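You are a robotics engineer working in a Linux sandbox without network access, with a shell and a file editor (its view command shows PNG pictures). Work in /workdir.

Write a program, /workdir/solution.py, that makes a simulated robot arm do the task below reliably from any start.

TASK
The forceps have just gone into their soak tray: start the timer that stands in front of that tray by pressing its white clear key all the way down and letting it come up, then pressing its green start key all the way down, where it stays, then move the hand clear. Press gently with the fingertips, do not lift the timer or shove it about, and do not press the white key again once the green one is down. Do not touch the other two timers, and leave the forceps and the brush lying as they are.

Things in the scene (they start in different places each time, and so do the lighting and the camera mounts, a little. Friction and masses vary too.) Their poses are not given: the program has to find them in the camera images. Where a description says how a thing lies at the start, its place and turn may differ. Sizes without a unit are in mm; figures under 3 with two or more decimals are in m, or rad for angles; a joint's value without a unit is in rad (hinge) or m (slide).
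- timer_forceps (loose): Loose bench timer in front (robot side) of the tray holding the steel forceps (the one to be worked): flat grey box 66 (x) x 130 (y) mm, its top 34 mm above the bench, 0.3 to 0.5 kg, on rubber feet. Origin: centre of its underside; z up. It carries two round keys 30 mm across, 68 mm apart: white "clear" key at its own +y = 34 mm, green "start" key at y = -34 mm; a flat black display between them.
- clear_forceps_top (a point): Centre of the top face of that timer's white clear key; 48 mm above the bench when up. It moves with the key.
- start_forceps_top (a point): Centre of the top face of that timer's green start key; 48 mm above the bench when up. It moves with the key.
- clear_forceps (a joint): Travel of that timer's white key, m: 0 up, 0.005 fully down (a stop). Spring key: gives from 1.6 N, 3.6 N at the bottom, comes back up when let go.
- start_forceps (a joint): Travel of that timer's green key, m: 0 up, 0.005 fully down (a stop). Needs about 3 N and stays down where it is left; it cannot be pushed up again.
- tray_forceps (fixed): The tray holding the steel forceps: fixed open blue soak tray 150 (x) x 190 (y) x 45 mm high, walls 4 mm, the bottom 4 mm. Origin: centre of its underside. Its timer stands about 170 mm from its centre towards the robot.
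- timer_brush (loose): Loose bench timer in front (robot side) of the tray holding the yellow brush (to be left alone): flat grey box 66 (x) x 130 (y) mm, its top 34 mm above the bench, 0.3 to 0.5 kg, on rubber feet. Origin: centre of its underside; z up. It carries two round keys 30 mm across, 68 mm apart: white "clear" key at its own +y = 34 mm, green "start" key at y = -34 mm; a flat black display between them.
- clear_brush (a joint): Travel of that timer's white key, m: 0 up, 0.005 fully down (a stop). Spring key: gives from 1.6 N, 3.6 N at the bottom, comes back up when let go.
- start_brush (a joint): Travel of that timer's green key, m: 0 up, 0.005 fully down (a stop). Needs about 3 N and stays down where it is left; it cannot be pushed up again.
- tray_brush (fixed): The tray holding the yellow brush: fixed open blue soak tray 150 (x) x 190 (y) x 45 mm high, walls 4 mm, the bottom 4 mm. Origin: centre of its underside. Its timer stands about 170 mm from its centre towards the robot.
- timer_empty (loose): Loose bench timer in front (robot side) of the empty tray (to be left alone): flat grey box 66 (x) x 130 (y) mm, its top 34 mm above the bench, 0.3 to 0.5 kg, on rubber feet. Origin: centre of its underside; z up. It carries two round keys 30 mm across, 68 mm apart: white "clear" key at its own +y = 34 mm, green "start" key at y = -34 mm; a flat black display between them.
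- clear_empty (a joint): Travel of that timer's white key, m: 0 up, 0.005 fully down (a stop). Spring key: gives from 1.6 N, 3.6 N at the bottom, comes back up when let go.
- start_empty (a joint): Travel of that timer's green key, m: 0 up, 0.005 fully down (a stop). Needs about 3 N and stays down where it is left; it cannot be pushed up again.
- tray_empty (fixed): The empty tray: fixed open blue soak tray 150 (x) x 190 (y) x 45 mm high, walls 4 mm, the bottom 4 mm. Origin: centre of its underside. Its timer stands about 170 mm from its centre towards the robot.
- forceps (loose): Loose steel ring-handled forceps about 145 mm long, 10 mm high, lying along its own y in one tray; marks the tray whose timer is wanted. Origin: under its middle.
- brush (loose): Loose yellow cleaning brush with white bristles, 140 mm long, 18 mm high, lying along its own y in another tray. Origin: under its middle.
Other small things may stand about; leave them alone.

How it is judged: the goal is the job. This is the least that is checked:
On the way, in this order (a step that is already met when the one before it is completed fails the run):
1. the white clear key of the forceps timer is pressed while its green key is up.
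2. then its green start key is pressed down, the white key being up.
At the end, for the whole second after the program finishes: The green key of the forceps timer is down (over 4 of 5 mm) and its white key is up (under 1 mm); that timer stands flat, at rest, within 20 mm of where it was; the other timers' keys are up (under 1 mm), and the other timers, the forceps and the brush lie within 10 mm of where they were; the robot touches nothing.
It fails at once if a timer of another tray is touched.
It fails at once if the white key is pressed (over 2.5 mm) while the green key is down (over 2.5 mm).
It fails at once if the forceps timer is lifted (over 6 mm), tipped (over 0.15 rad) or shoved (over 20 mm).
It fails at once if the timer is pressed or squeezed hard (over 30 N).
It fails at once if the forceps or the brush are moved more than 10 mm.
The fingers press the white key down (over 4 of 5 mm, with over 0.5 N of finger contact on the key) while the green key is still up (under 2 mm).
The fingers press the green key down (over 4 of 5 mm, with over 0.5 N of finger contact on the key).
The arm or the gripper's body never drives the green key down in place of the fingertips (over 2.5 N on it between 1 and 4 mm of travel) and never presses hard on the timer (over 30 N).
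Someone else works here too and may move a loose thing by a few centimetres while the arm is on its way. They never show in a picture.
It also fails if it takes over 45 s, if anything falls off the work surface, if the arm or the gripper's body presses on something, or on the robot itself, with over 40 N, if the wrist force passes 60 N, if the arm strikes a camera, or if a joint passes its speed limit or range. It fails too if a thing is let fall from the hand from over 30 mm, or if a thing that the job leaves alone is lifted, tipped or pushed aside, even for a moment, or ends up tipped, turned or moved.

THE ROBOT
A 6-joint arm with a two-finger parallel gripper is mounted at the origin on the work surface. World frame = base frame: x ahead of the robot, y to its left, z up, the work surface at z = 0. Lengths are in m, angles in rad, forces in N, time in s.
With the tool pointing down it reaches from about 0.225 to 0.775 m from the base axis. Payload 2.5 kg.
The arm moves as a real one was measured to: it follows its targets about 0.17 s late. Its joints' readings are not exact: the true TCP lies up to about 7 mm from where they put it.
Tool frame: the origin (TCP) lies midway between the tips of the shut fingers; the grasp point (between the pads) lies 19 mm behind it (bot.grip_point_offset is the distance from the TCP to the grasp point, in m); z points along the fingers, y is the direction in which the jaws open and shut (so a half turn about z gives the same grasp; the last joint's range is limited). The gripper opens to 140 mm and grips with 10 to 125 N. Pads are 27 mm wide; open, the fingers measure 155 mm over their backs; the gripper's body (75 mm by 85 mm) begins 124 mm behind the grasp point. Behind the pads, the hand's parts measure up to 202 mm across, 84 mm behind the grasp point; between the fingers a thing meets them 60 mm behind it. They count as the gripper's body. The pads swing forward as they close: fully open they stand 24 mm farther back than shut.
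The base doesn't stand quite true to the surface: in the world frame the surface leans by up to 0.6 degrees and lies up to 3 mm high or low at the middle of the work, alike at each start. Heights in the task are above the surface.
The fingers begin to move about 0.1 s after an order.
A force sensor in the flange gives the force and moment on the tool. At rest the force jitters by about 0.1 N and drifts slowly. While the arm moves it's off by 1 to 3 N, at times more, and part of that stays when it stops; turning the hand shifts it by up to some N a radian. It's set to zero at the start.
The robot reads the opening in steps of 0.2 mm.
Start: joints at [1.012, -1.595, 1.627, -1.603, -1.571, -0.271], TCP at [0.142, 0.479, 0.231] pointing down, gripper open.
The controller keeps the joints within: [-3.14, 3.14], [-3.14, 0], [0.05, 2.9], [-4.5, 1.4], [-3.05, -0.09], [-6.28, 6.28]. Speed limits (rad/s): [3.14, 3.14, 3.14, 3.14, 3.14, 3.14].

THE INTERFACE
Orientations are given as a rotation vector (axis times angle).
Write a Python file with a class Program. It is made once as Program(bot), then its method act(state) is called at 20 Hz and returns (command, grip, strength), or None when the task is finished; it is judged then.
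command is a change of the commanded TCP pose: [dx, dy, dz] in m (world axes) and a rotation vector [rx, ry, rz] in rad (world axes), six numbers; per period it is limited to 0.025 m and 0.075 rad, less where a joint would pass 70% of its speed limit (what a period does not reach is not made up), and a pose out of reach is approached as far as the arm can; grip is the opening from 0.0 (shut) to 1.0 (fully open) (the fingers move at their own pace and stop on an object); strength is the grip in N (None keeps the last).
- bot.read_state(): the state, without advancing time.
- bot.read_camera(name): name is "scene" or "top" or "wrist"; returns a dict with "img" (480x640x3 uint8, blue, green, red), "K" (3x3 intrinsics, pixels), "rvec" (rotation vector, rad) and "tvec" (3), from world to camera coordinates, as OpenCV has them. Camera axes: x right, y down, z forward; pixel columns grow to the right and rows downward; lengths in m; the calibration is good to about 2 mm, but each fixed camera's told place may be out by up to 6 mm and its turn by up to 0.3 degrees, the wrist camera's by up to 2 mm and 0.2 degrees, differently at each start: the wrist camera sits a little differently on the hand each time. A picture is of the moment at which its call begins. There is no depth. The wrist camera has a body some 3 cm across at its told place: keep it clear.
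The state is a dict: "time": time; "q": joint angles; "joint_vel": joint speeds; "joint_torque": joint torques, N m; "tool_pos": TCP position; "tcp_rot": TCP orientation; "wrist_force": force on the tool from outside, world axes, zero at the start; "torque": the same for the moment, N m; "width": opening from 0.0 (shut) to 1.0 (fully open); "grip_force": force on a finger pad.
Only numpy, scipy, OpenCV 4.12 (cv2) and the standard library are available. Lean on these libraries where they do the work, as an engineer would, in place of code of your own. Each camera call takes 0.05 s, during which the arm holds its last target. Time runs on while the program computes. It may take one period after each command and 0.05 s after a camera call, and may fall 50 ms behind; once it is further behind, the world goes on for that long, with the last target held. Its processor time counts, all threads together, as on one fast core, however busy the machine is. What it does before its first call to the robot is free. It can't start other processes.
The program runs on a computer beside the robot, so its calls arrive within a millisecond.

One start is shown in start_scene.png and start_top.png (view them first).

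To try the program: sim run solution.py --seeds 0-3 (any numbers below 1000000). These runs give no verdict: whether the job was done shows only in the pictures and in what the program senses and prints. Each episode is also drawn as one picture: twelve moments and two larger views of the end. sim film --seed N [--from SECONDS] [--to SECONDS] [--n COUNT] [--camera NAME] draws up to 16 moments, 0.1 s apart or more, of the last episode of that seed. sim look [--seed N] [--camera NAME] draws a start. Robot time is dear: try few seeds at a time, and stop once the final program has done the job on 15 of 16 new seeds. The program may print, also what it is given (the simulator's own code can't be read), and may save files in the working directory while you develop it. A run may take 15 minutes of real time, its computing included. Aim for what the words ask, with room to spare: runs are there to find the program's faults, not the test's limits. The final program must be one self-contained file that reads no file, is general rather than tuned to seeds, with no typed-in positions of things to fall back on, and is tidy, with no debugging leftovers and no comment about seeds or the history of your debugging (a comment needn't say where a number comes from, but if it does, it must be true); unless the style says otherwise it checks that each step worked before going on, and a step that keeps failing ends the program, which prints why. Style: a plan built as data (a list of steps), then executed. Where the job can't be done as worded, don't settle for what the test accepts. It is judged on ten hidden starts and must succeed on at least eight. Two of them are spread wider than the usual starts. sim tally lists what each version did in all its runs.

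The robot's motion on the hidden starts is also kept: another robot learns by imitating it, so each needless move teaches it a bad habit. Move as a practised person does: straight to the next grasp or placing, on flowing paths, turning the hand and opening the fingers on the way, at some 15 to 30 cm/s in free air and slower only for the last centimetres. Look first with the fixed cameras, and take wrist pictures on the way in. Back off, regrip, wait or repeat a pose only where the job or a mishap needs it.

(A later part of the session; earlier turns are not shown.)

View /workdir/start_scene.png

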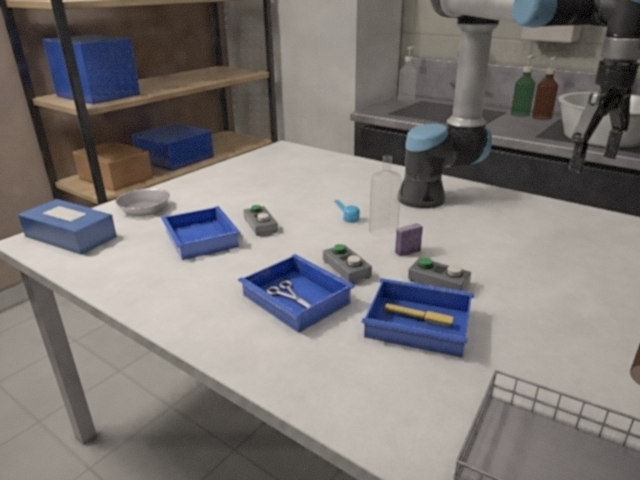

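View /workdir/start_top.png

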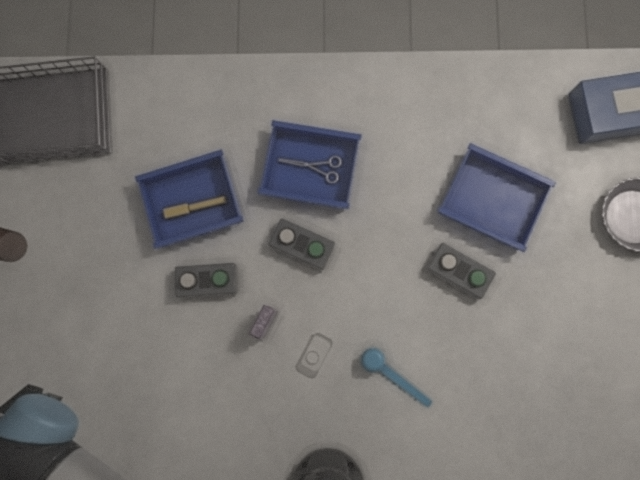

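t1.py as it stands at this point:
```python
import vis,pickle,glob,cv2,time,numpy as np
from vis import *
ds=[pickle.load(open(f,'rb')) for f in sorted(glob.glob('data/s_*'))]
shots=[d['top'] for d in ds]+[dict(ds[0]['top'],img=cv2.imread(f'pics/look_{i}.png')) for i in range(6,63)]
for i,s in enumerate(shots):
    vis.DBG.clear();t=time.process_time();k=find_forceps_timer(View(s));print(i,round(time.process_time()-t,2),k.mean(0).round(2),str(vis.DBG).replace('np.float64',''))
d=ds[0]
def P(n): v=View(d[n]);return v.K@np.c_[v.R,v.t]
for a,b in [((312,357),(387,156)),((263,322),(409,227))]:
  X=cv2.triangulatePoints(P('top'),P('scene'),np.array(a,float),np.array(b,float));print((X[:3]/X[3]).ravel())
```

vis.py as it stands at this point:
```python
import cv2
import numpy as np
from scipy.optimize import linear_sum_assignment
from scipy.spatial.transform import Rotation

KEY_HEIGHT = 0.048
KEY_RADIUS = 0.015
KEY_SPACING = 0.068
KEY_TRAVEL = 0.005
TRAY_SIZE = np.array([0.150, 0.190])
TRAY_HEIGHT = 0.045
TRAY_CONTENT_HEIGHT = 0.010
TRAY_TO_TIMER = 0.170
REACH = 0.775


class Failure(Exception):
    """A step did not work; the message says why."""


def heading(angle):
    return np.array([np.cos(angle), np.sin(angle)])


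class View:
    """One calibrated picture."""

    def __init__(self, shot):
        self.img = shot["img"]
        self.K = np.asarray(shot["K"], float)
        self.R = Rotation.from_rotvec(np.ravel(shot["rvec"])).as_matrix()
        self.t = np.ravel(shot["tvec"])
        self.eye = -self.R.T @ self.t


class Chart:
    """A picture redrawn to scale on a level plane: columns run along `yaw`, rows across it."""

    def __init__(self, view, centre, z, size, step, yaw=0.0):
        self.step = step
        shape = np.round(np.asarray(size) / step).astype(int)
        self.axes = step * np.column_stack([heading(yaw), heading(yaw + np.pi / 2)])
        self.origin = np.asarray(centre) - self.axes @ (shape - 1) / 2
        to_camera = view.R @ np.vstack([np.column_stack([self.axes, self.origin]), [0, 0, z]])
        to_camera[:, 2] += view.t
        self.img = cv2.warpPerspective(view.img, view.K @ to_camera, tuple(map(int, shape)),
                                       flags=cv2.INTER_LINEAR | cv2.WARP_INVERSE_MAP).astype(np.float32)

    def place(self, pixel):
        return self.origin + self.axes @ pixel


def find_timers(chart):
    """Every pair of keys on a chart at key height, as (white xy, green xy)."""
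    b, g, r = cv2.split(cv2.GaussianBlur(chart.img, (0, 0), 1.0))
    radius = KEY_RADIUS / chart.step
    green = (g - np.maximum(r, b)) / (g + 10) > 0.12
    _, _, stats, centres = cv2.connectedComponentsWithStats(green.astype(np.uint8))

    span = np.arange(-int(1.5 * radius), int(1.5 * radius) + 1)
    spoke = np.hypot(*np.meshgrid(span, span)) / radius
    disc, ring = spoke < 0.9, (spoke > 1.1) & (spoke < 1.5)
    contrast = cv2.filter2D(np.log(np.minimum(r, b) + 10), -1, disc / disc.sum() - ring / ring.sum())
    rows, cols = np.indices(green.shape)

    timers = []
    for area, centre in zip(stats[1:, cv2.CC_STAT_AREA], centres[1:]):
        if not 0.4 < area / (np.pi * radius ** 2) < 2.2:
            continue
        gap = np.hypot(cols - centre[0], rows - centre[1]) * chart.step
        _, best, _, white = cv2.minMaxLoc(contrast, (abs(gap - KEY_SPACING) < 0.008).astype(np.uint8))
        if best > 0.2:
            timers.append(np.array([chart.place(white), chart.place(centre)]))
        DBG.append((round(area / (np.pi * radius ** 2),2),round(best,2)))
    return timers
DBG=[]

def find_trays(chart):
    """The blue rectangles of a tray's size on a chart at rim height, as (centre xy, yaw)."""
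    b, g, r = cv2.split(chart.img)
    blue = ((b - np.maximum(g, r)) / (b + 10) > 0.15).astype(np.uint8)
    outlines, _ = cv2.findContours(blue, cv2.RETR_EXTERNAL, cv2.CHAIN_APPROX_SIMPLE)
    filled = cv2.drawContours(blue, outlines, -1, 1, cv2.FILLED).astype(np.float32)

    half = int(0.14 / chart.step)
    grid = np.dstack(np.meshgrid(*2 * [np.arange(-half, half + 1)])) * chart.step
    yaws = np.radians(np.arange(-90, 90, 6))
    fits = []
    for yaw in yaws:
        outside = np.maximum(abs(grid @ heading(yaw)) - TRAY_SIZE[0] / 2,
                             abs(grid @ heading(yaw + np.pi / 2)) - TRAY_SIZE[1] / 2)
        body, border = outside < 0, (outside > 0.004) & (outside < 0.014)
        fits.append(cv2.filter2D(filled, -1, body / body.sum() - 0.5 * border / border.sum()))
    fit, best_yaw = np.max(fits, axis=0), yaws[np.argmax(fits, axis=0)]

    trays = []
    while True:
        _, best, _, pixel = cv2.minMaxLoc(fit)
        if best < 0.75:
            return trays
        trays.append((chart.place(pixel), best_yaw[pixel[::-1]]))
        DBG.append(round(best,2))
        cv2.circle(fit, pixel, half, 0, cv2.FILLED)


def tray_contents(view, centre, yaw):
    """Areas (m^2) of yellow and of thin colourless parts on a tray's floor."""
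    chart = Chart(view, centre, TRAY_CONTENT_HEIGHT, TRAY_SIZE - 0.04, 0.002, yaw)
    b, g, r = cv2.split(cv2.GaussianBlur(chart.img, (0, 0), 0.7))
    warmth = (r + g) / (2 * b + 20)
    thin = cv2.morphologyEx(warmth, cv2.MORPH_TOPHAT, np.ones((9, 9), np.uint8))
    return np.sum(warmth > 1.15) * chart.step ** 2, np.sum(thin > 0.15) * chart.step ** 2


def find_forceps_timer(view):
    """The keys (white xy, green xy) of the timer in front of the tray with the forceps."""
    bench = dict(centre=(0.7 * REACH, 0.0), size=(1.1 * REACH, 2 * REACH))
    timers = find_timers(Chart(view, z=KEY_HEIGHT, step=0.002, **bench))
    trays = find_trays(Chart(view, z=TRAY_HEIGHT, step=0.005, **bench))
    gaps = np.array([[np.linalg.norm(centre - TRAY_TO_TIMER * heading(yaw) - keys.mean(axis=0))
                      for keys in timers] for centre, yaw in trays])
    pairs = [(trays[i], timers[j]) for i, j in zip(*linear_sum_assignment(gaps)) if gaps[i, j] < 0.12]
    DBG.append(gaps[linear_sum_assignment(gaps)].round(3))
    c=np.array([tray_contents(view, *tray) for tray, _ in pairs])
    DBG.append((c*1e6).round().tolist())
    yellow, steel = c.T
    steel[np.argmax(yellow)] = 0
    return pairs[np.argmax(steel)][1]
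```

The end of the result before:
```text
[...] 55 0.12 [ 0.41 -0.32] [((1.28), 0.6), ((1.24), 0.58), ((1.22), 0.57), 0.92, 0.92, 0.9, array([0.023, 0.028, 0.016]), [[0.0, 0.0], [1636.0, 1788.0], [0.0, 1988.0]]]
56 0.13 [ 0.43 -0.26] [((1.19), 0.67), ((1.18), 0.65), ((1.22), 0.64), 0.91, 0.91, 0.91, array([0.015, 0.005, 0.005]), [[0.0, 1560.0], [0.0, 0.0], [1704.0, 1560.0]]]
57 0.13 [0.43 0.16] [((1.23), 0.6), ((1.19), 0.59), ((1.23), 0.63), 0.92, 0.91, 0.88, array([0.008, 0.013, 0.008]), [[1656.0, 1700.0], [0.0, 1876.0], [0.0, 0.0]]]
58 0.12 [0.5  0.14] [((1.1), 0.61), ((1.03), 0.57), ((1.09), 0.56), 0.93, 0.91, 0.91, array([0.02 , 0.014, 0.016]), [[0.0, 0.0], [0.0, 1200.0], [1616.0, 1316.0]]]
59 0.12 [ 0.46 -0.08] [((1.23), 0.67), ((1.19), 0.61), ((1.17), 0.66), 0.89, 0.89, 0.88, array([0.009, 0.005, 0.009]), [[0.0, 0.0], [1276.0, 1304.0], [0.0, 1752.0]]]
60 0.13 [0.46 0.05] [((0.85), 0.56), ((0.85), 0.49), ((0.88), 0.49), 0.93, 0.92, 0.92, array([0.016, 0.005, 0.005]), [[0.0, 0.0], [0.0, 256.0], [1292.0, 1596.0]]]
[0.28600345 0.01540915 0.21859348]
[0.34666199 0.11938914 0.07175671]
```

```bash
cd /workdir; sed -i 's/thin > 0.15/thin > 0.09/; s/(g + 10) > 0.12/(g + 10) > 0.10/' vis.py; python3 t1.py | sed 's/array.*), //' | tail -22
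cp vis.py p2.py; cat >> p2.py <<'E'
import pickle,zlib
class Program:
    def __init__(s,bot): s.bot=bot; s.g=s.run(); s.log=[]; s.shots=[]; s.tag=''
    def act(s,st):
        s.st=st
        r=next(s.g,None)
        if r is None:
            pickle.dump((s.log,s.shots,s.keys),open(f'data/w_{s.k}.pkl','wb'));print(s.k);return None
        p,yaw=r
        c=np.r_[p-s.p,0,0,yaw-s.yaw]; s.p=p.copy(); s.yaw=yaw
        s.log.append((s.tag,st,p.copy()))
        return c,0.,40
    def snap(s): s.shots.append((s.tag,s.bot.read_state(),s.bot.read_camera('wrist')))
    def line(s,q,n):
        p=s.p.copy()
        for i in range(1,n+1):
            u=i/n;u=u*u*(3-2*u)
            if i%5==0:s.snap()
            yield p+(q-p)*u,s.yaw
    def press(s):
        f0=s.st['wrist_force'][2]
        while s.st['wrist_force'][2]-f0<6 and s.p[2]>0.03: yield s.p-[0,0,0.0005],s.yaw
        for i in range(8): yield s.p,s.yaw
        s.snap()
    def run(s):
        sh=s.bot.read_camera('top');s.k=zlib.crc32(sh['img'].tobytes())
        s.keys=k=find_forceps_timer(View(sh))
        s.p=s.st['tool_pos'].copy();x=Rotation.from_rotvec(s.st['tcp_rot']).as_matrix()[:,0];s.yaw=y0=np.arctan2(x[1],x[0])
        d=k[0]-k[1];y1=np.arctan2(-d[0],d[1])
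        cyl=lambda p,z:np.array([np.arctan2(p[1],p[0]),np.hypot(*p[:2]),z])
        A,B,C=cyl(s.p,s.p[2]),cyl(k[0],s.p[2]),cyl(k[0],0.065)
        s.tag='in'
        for i in range(1,71):
            u=i/70;u=u*u*(3-2*u) if 0 else u**1.5*(2.5-1.5*u)
            c=(1-u)**2*A+2*u*(1-u)*B+u*u*C
            if i%4==0 and i>15:s.snap()
            yield np.r_[c[1]*heading(c[0]),c[2]],y1+(y0-y1)*(1-u)**2
        s.tag='w';yield from s.press()
        s.tag='up';yield from s.line(np.r_[k[0],.07],10)
        s.tag='over';yield from s.line(np.r_[k[1],.065],20)
        s.tag='g';yield from s.press()
        s.tag='out';yield from s.line(np.r_[k[1],.16],25)
E
sim run p2.py --seeds 0-2
```

```text
41 0.13 [ 0.48 -0.22] [((1.1), 0.66), ((1.11), 0.61), ((1.28), 0.68), 0.9, 0.87, 0.85, [[0.0, 1828.0], [1716.0, 2004.0], [0.0, 0.0]]]
42 0.13 [0.53 0.23] [((1.19), 0.62), ((1.23), 0.6), ((1.28), 0.59), 0.9, 0.87, 0.86, [[0.0, 0.0], [1536.0, 1952.0], [0.0, 2632.0]]]
43 0.13 [ 0.44 -0.04] [((1.39), 0.59), ((1.41), 0.59), ((1.37), 0.58), 0.88, 0.86, 0.84, [[1816.0, 2344.0], [0.0, 2440.0], [0.0, 0.0]]]
44 0.13 [ 0.48 -0.11] [((1.35), 0.63), ((1.35), 0.65), ((1.21), 0.58), 0.91, 0.9, 0.9, [[1968.0, 1700.0], [0.0, 0.0], [0.0, 2792.0]]]
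45 0.13 [ 0.42 -0.38] [((1.42), 0.64), ((1.39), 0.63), ((1.44), 0.63), 0.92, 0.89, 0.87, [[0.0, 0.0], [1924.0, 2144.0], [0.0, 2404.0]]]
46 0.13 [0.49 0.29] [((1.2), 0.64), ((1.4), 0.64), ((1.48), 0.7), 0.89, 0.89, 0.88, [[0.0, 2584.0], [1512.0, 2048.0], [0.0, 0.0]]]
47 0.13 [ 0.56 -0.02] [((1.52), 0.66), ((1.44), 0.66), ((1.36), 0.64), 0.88, 0.86, 0.85, [[0.0, 0.0], [1880.0, 2092.0], [0.0, 2516.0]]]
48 0.12 [0.52 0.16] [((1.47), 0.69), ((1.4), 0.68), ((1.45), 0.67), 0.9, 0.89, 0.89, [[0.0, 2808.0], [0.0, 0.0], [1824.0, 1948.0]]]
49 0.13 [ 0.45 -0.08] [((1.32), 0.61), ((1.21), 0.6), ((1.11), 0.59), 0.93, 0.9, 0.88, [[1444.0, 1960.0], [0.0, 2724.0], [0.0, 0.0]]]
50 0.12 [ 0.44 -0.32] [((1.28), 0.68), ((1.27), 0.64), ((1.38), 0.62), 0.87, 0.87, 0.86, [[1960.0, 1952.0], [0.0, 3088.0], [0.0, 36.0]]]
51 0.13 [0.41 0.22] [((1.23), 0.57), ((1.18), 0.56), ((1.23), 0.63), 0.9, 0.9, 0.89, [[0.0, 0.0], [0.0, 2688.0], [1592.0, 2064.0]]]
52 0.13 [0.47 0.03] [((1.34), 0.76), ((1.39), 0.75), ((1.45), 0.71), 0.93, 0.92, 0.91, [[1796.0, 2152.0], [0.0, 2588.0], [0.0, 0.0]]]
53 0.13 [0.4 0.2] [((1.2), 0.68), ((1.35), 0.67), ((1.39), 0.66), 0.89, 0.87, 0.86, [[0.0, 2296.0], [0.0, 0.0], [1640.0, 2196.0]]]
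54 0.13 [0.43 0.05] [((1.05), 0.55), ((1.08), 0.6), ((1.22), 0.64), 0.9, 0.89, 0.87, [[0.0, 0.0], [0.0, 2468.0], [1808.0, 2384.0]]]
55 0.13 [ 0.41 -0.32] [((1.38), 0.6), ((1.36), 0.58), ((1.32), 0.57), 0.92, 0.92, 0.9, [[0.0, 0.0], [1636.0, 2164.0], [0.0, 2760.0]]]
56 0.13 [ 0.43 -0.26] [((1.31), 0.67), ((1.27), 0.65), ((1.28), 0.64), 0.91, 0.91, 0.91, [[0.0, 2524.0], [0.0, 0.0], [1704.0, 1848.0]]]
57 0.13 [0.43 0.16] [((1.35), 0.6), ((1.3), 0.59), ((1.32), 0.63), 0.92, 0.91, 0.88, [[1656.0, 2064.0], [0.0, 2720.0], [0.0, 0.0]]]
58 0.12 [0.5  0.14] [((1.24), 0.61), ((1.18), 0.57), ((1.22), 0.56), 0.93, 0.91, 0.91, [[0.0, 0.0], [0.0, 2260.0], [1616.0, 1792.0]]]
59 0.12 [ 0.46 -0.08] [((1.34), 0.67), ((1.3), 0.61), ((1.26), 0.66), 0.89, 0.89, 0.88, [[0.0, 0.0], [1276.0, 1780.0], [0.0, 2580.0]]]
60 0.12 [0.46 0.05] [((1.03), 0.56), ((1.04), 0.49), ((1.04), 0.49), 0.93, 0.92, 0.92, [[0.0, 0.0], [0.0, 1580.0], [1292.0, 2008.0]]]
[0.28600345 0.01540915 0.21859348]
[0.34666199 0.11938914 0.07175671]
seed 0: ran (14.26 s, 0.11 s of it while the program computed)
  peaks (forces smoothed over 0.04 s; joint_speed as a share of its limit): {'wrist_N': 26.22, 'joint_speed': 0.32}
  printed:
    1458695522
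seed 1: ran (14.26 s, 0.11 s of it while the program computed)
  peaks (forces smoothed over 0.04 s; joint_speed as a share of its limit): {'wrist_N': 36.02, 'joint_speed': 0.25}
  printed:
    3307468125
seed 2: ran (14.07 s, 0.12 s of it while the program computed)
  peaks (forces smoothed over 0.04 s; joint_speed as a share of its limit): {'wrist_N': 34.59, 'joint_speed': 0.11}
  printed:
    1749069332
seed 0 drawn, picture: /workdir/pics/film_7_0.png
seed 1 drawn, picture: /workdir/pics/film_7_1.png
seed 2 drawn, picture: /workdir/pics/film_7_2.png
3 run
```

```bash
cd /workdir; cat > t2.py <<'E'
import pickle,glob,cv2,numpy as np
np.set_printoptions(precision=2,suppress=True,linewidth=150)
for f in ['1458695522','3307468125']:
    log,shots,k=pickle.load(open(f'data/w_{f}.pkl','rb'))
    for i,(tag,st,p) in enumerate(log):
        if (p[2]<0.054) or (i%6==0 and i>40):print(tag,round(st['time'],2),round(p[2]*1e3,1),round(st['tool_pos'][2]*1e3,2),(st['tool_pos']-p)[:2]*1e3,st['wrist_force'])
im=[cv2.putText(s[2]['img'].copy(),s[0]+' %.3f'%s[1]['tool_pos'][2],(10,30),0,1,(0,0,255),2) for s in shots]
print(len(im));im=[im[i] for i in (1,4,6,8,10,12,14,16,18,21,23,26)]
cv2.imwrite('m.png',np.vstack([np.hstack(im[i:i+3]) for i in range(0,12,3)]))
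E
python3 t2.py
```

View /workdir/m.png

```text
in 2.61 135.2 151.42 [-1.22 42.99] [ 5.01 -4.51  0.01]
in 3.01 111.3 124.68 [-5.67 26.79] [ 4.08 -5.85 -0.14]
in 3.36 90.4 103.99 [-8.02 20.38] [ 4.56 -5.64  0.09]
in 3.76 74.7 83.29 [-10.65  15.02] [ 4.8  -5.36 -0.12]
in 4.11 66.1 71.59 [-11.35  13.46] [ 4.95 -5.19  0.3 ]
w 4.46 63.5 66.11 [-11.51  13.18] [ 4.87 -5.38  0.1 ]
w 4.76 60.5 63.32 [-11.51  13.16] [ 4.75 -5.46 -0.11]
w 5.06 57.5 60.32 [-11.5   13.17] [ 4.8  -5.42 -0.12]
w 5.36 54.5 57.33 [-11.5   13.17] [ 4.67 -5.23  0.55]
w 5.41 54.0 56.83 [-11.48  13.16] [ 4.67 -5.09  0.11]
w 5.46 53.5 56.31 [-11.51  13.17] [ 4.55 -5.82  0.22]
w 5.51 53.0 55.82 [-11.5   13.17] [ 4.73 -5.54  0.29]
w 5.56 52.5 55.32 [-11.5   13.18] [ 4.97 -5.46  0.32]
w 5.61 52.0 54.82 [-11.5   13.16] [ 4.85 -5.17  0.39]
w 5.66 51.5 54.32 [-11.5   13.17] [ 5.09 -5.36  0.09]
w 5.71 51.0 53.81 [-11.5   13.17] [ 5.02 -5.69  0.28]
w 5.76 50.5 53.32 [-11.5   13.17] [ 4.97 -5.5   0.1 ]
w 5.81 50.0 52.83 [-11.5   13.17] [ 4.95 -4.85  0.  ]
w 5.86 49.5 52.32 [-11.5   13.18] [ 4.95 -5.1   0.19]
w 5.91 49.0 51.82 [-11.5   13.17] [ 4.86 -5.24  0.1 ]
w 5.96 48.5 51.32 [-11.51  13.18] [ 4.79 -5.22 -0.13]
w 6.01 48.0 50.82 [-11.5   13.17] [ 4.56 -4.98  1.35]
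w 6.06 47.5 50.38 [-11.48  13.15] [ 4.4  -4.89  1.86]
w 6.11 47.0 49.89 [-11.47  13.15] [ 4.19 -4.91  2.2 ]
w 6.16 46.5 49.41 [-11.48  13.13] [ 4.15 -4.72  2.2 ]
w 6.21 46.0 48.92 [-11.47  13.14] [ 4.05 -5.    2.28]
w 6.26 45.5 48.44 [-11.47  13.12] [ 3.94 -4.92  2.52]
w 6.31 45.0 47.94 [-11.48  13.12] [ 3.7  -4.87  2.52]
w 6.36 44.5 47.46 [-11.47  13.11] [ 4.   -4.79  2.84]
w 6.41 44.0 46.95 [-11.47  13.11] [ 3.95 -4.71  3.16]
w 6.46 43.5 46.48 [-11.46  13.11] [ 3.7  -4.86  3.26]
w 6.51 43.0 45.98 [-11.46  13.1 ] [ 3.21 -4.92  3.68]
w 6.56 43.0 45.52 [-11.44  13.07] [ 2.47 -4.5   8.06]
w 6.61 43.0 45.26 [-11.35  12.97] [ 0.64 -2.41 14.07]
w 6.66 43.0 45.08 [-11.29  12.9 ] [-0.9  -1.35 18.73]
w 6.71 43.0 44.98 [-11.26  12.85] [-2.07 -0.81 20.63]
w 6.76 43.0 44.93 [-11.23  12.83] [-2.37 -0.53 22.22]
w 6.81 43.0 44.9 [-11.21  12.82] [-2.45 -0.61 22.53]
w 6.86 43.0 44.88 [-11.22  12.82] [-3.16 -0.26 22.86]
w 6.91 43.0 44.88 [-11.21  12.8 ] [-3.08 -0.02 22.94]
up 6.96 43.8 44.87 [-11.21  12.81] [-2.96 -0.05 23.05]
up 7.06 45.8 44.88 [-11.21  12.81] [-2.78 -0.07 23.08]
up 7.11 48.8 44.97 [-11.24  12.86] [-2.48 -0.3  20.65]
up 7.16 52.5 45.35 [-11.32  12.95] [ 0.26 -1.85 12.57]
up 7.21 56.5 46.16 [-11.5   13.13] [ 3.53 -4.64  2.53]
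over 7.61 70.0 66.52 [-11.37  13.58] [ 4.87 -5.24 -0.07]
over 7.96 68.6 70.25 [-11.13  26.05] [ 4.54 -4.78 -0.05]
over 8.31 66.4 68.56 [-10.97  31.64] [ 4.52 -5.    0.2 ]
over 8.66 65.0 66.57 [-11.2   23.48] [ 4.64 -5.82 -0.55]
g 9.01 62.5 65.14 [-11.49  13.51] [ 4.63 -5.27  0.18]
g 9.31 59.5 62.31 [-11.51  13.18] [ 4.78 -5.67  0.28]
g 9.61 56.5 59.32 [-11.5   13.16] [ 5.04 -5.58  0.32]
g 9.86 54.0 56.83 [-11.5   13.17] [ 4.37 -5.45  0.14]
g 9.91 53.5 56.31 [-11.51  13.17] [ 4.63 -5.58  0.32]
g 9.96 53.0 55.82 [-11.51  13.17] [ 4.82 -5.73  0.43]
g 10.01 52.5 55.32 [-11.5   13.18] [ 4.6  -5.53  0.24]
g 10.06 52.0 54.82 [-11.5   13.17] [ 5.17 -4.94  0.39]
g 10.11 51.5 54.32 [-11.51  13.17] [ 4.51 -5.19  0.49]
g 10.16 51.0 53.82 [-11.51  13.17] [ 4.96 -5.01  0.31]
g 10.21 50.5 53.31 [-11.51  13.17] [ 4.77 -5.22  0.03]
g 10.26 50.0 52.83 [-11.5   13.16] [ 4.49 -5.29  0.17]
g 10.31 49.5 52.31 [-11.52  13.17] [ 4.86 -5.75 -0.01]
g 10.36 49.0 51.83 [-11.5   13.16] [ 4.9  -5.76  0.37]
g 10.41 48.5 51.33 [-11.5   13.16] [ 4.52 -5.26  0.29]
g 10.46 48.0 50.88 [-11.46  13.13] [ 4.17 -4.83  3.35]
g 10.51 47.5 50.45 [-11.46  13.12] [ 4.02 -4.49  3.27]
g 10.56 47.0 49.98 [-11.46  13.1 ] [ 3.72 -4.49  3.35]
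g 10.61 46.5 49.47 [-11.48  13.1 ] [ 3.89 -4.91  3.04]
g 10.66 46.0 48.99 [-11.46  13.1 ] [ 4.46 -5.09  3.3 ]
g 10.71 45.5 48.48 [-11.47  13.1 ] [ 3.94 -4.85  3.2 ]
g 10.76 45.0 47.97 [-11.48  13.1 ] [ 3.65 -5.05  3.36]
g 10.81 44.5 47.49 [-11.47  13.1 ] [ 3.75 -4.87  3.43]
g 10.86 44.0 46.99 [-11.46  13.09] [ 3.89 -4.77  3.4 ]
g 10.91 43.5 46.48 [-11.47  13.09] [ 4.33 -4.74  3.21]
g 10.96 43.0 45.98 [-11.48  13.09] [ 4.01 -4.72  2.89]
g 11.01 43.0 45.65 [-11.4   12.99] [ 2.1  -3.29 10.69]
g 11.06 43.0 45.41 [-11.34  12.88] [ 0.56 -2.24 16.25]
g 11.11 43.0 45.26 [-11.28  12.8 ] [-1.28 -0.83 20.08]
g 11.16 43.0 45.18 [-11.24  12.75] [-2.13 -0.22 22.3 ]
g 11.21 43.0 45.15 [-11.21  12.73] [-2.26  0.22 23.2 ]
g 11.26 43.0 45.12 [-11.21  12.71] [-2.65  0.02 23.93]
g 11.31 43.0 45.12 [-11.2   12.69] [-2.8   0.44 23.95]
g 11.36 43.0 45.11 [-11.2  12.7] [-2.91  0.57 24.3 ]
out 11.41 43.5 45.11 [-11.18  12.71] [-2.65  0.2  24.46]
out 11.51 45.1 45.09 [-11.2  12.7] [-2.73  0.49 24.23]
out 11.56 47.7 45.15 [-11.23  12.73] [-2.33 -0.1  22.56]
out 11.61 51.0 45.4 [-11.3   12.84] [-0.73 -1.37 15.47]
out 11.81 65.4 50.72 [-11.54  13.21] [ 4.72 -5.41 -0.75]
out 12.16 105.0 80.04 [-11.5   13.16] [ 4.76 -4.96 -1.19]
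out 12.51 143.0 119.75 [-11.45  13.11] [ 4.71 -4.45 -0.8 ]
out 12.86 160.0 151.73 [-11.42  13.09] [ 4.53 -5.55 -0.22]
in 2.61 135.2 150.65 [-4.03 25.92] [-6.05  2.23  0.95]
in 3.01 111.3 123.92 [-1.25 12.29] [-6.54  1.77 -0.21]
in 3.36 90.4 103.25 [-0.43  6.68] [-6.81  2.38  0.2 ]
in 3.76 74.7 82.57 [-0.1   1.69] [-6.07  2.14 -0.65]
in 4.11 66.1 70.81 [-0.02  0.28] [-5.55  2.43 -0.01]
w 4.46 63.5 65.35 [-0.01 -0.  ] [-6.46  1.86  0.44]
w 4.76 60.5 62.55 [-0.   -0.01] [-5.9   1.99  0.31]
w 5.06 57.5 59.56 [ 0.   -0.02] [-6.15  2.17  0.73]
w 5.36 54.5 56.55 [ 0.   -0.01] [-6.15  2.24  0.41]
w 5.41 54.0 56.07 [ 0.01 -0.  ] [-6.23  1.83  0.32]
w 5.46 53.5 55.56 [ 0.   -0.01] [-6.13  2.03  0.33]
w 5.51 53.0 55.06 [ 0. -0.] [-6.07  2.03  0.4 ]
w 5.56 52.5 54.56 [0.01 0.  ] [-5.76  2.03  0.44]
w 5.61 52.0 54.07 [ 0.01 -0.01] [-6.35  2.18  0.36]
w 5.66 51.5 53.55 [-0.01  0.  ] [-6.53  2.18  0.52]
w 5.71 51.0 53.06 [-0.  0.] [-6.31  2.05  0.06]
w 5.76 50.5 52.56 [ 0.01 -0.01] [-6.34  2.24  0.24]
w 5.81 50.0 52.05 [-0.01  0.  ] [-6.45  1.91  0.29]
w 5.86 49.5 51.56 [-0.   -0.01] [-6.11  1.91  0.12]
w 5.91 49.0 51.07 [0. 0.] [-6.37  2.35  0.12]
w 5.96 48.5 50.56 [ 0.   -0.01] [-6.35  2.2   0.28]
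w 6.01 48.0 50.05 [-0.01 -0.  ] [-6.51  2.25  0.54]
w 6.06 47.5 49.62 [ 0.02 -0.01] [-6.9   2.04  1.89]
w 6.11 47.0 49.14 [ 0.03 -0.01] [-7.16  2.5   2.22]
w 6.16 46.5 48.67 [ 0.03 -0.01] [-6.82  2.29  2.13]
w 6.21 46.0 48.17 [ 0.03 -0.02] [-7.31  2.41  2.73]
w 6.26 45.5 47.69 [ 0.03 -0.02] [-7.59  2.65  2.59]
w 6.31 45.0 47.2 [ 0.03 -0.02] [-7.38  2.31  3.06]
w 6.36 44.5 46.71 [ 0.04 -0.02] [-7.52  2.6   2.9 ]
w 6.41 44.0 46.22 [ 0.03 -0.03] [-7.86  2.34  3.47]
w 6.46 43.5 45.72 [ 0.03 -0.02] [-8.07  2.52  3.48]
w 6.51 43.0 45.24 [ 0.04 -0.02] [-7.28  2.28  3.77]
w 6.56 43.0 44.79 [ 0.06 -0.02] [-9.37  2.87 10.32]
w 6.61 43.0 44.63 [ 0.16 -0.04] [-12.77   4.02  16.73]
w 6.66 43.0 44.51 [ 0.21 -0.02] [-14.97   4.37  20.9 ]
w 6.71 43.0 44.44 [ 0.23 -0.03] [-16.06   4.7   23.27]
w 6.76 43.0 44.42 [ 0.26 -0.03] [-16.55   4.91  24.4 ]
w 6.81 43.0 44.42 [ 0.27 -0.01] [-16.59   5.06  24.63]
w 6.86 43.0 44.39 [ 0.26 -0.03] [-16.89   5.15  25.05]
w 6.91 43.0 44.39 [ 0.27 -0.03] [-17.06   4.74  25.37]
up 6.96 43.8 44.39 [ 0.28 -0.03] [-17.15   5.09  25.32]
up 7.06 45.8 44.38 [ 0.27 -0.02] [-17.14   5.04  25.16]
up 7.11 48.8 44.48 [ 0.22 -0.01] [-15.88   4.87  22.33]
up 7.16 52.5 44.78 [ 0.12 -0.02] [-11.92   3.45  10.69]
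up 7.21 56.5 45.49 [0.   0.01] [-7.42  1.95  2.65]
over 7.61 70.0 65.78 [0.43 0.36] [-6.2   2.28 -0.02]
over 7.96 68.6 69.48 [ 7.43 10.38] [-5.51  2.45 -0.06]
over 8.31 66.4 67.8 [10.65 14.84] [-6.14  2.86  0.33]
over 8.66 65.0 65.82 [5.96 8.27] [-6.41  2.19 -0.27]
g 9.01 62.5 64.41 [0.23 0.25] [-6.25  2.18 -0.04]
g 9.31 59.5 61.56 [ 0.01 -0.  ] [-6.07  2.5   0.13]
g 9.61 56.5 58.55 [-0.   -0.01] [-6.22  2.35  0.44]
g 9.86 54.0 56.06 [0. 0.] [-6.34  2.17  0.33]
g 9.91 53.5 55.56 [ 0.01 -0.  ] [-6.42  1.98  0.27]
g 9.96 53.0 55.04 [-0.    0.01] [-6.41  1.96  0.38]
g 10.01 52.5 54.56 [ 0.01 -0.01] [-6.19  2.04  0.08]
g 10.06 52.0 54.06 [ 0.01 -0.  ] [-6.13  2.14  0.27]
g 10.11 51.5 53.56 [ 0. -0.] [-6.49  2.12  0.73]
g 10.16 51.0 53.06 [-0.  0.] [-6.03  1.71  0.42]
g 10.21 50.5 52.56 [-0.   -0.01] [-6.01  2.12  0.53]
g 10.26 50.0 52.06 [ 0.   -0.01] [-5.86  2.21  0.19]
g 10.31 49.5 51.55 [-0.   -0.01] [-6.06  2.08  0.18]
g 10.36 49.0 51.06 [-0.  0.] [-6.09  2.13  0.29]
g 10.41 48.5 50.55 [-0. -0.] [-6.04  2.18  0.49]
g 10.46 48.0 50.07 [ 0.01 -0.01] [-7.    2.58  3.41]
g 10.51 47.5 49.66 [ 0.04 -0.02] [-6.88  2.62  3.44]
g 10.56 47.0 49.2 [ 0.04 -0.02] [-7.26  2.52  3.02]
g 10.61 46.5 48.69 [ 0.03 -0.03] [-7.08  2.68  3.02]
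g 10.66 46.0 48.2 [ 0.04 -0.02] [-7.38  2.67  3.42]
g 10.71 45.5 47.71 [ 0.03 -0.02] [-7.16  2.46  3.16]
g 10.76 45.0 47.21 [ 0.04 -0.03] [-7.64  2.41  2.94]
g 10.81 44.5 46.71 [ 0.03 -0.03] [-7.57  2.39  3.13]
g 10.86 44.0 46.21 [ 0.04 -0.03] [-7.11  2.7   3.33]
g 10.91 43.5 45.7 [ 0.03 -0.03] [-7.05  2.55  3.26]
g 10.96 43.0 45.21 [ 0.03 -0.03] [-7.11  2.84  3.39]
g 11.01 43.0 44.94 [ 0.11 -0.07] [-12.27   4.22  15.56]
g 11.06 43.0 44.8 [ 0.19 -0.09] [-15.31   5.5   23.01]
g 11.11 43.0 44.7 [ 0.24 -0.1 ] [-17.38   6.48  28.08]
g 11.16 43.0 44.65 [ 0.28 -0.1 ] [-18.65   6.77  30.05]
g 11.21 43.0 44.63 [ 0.28 -0.09] [-19.48   6.73  31.83]
g 11.26 43.0 44.62 [ 0.3  -0.09] [-19.66   7.    32.4 ]
g 11.31 43.0 44.61 [ 0.29 -0.12] [-20.     6.98  32.5 ]
g 11.36 43.0 44.6 [ 0.31 -0.11] [-20.02   7.02  33.1 ]
out 11.41 43.5 44.6 [ 0.31 -0.11] [-20.01   6.9   32.61]
out 11.51 45.1 44.6 [ 0.3  -0.11] [-20.01   6.91  32.77]
out 11.56 47.7 44.65 [ 0.27 -0.09] [-18.7    6.45  29.23]
out 11.61 51.0 44.83 [ 0.17 -0.07] [-15.31   5.05  18.84]
out 11.81 65.4 49.97 [-0.03  0.02] [-6.38  2.1  -0.88]
out 12.16 105.0 79.28 [0. 0.] [-5.84  2.38 -0.97]
out 12.51 143.0 118.98 [ 0.08 -0.03] [-6.48  2.35  0.64]
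out 12.86 160.0 150.97 [ 0.11 -0.04] [-6.34  2.21  0.06]
27
```

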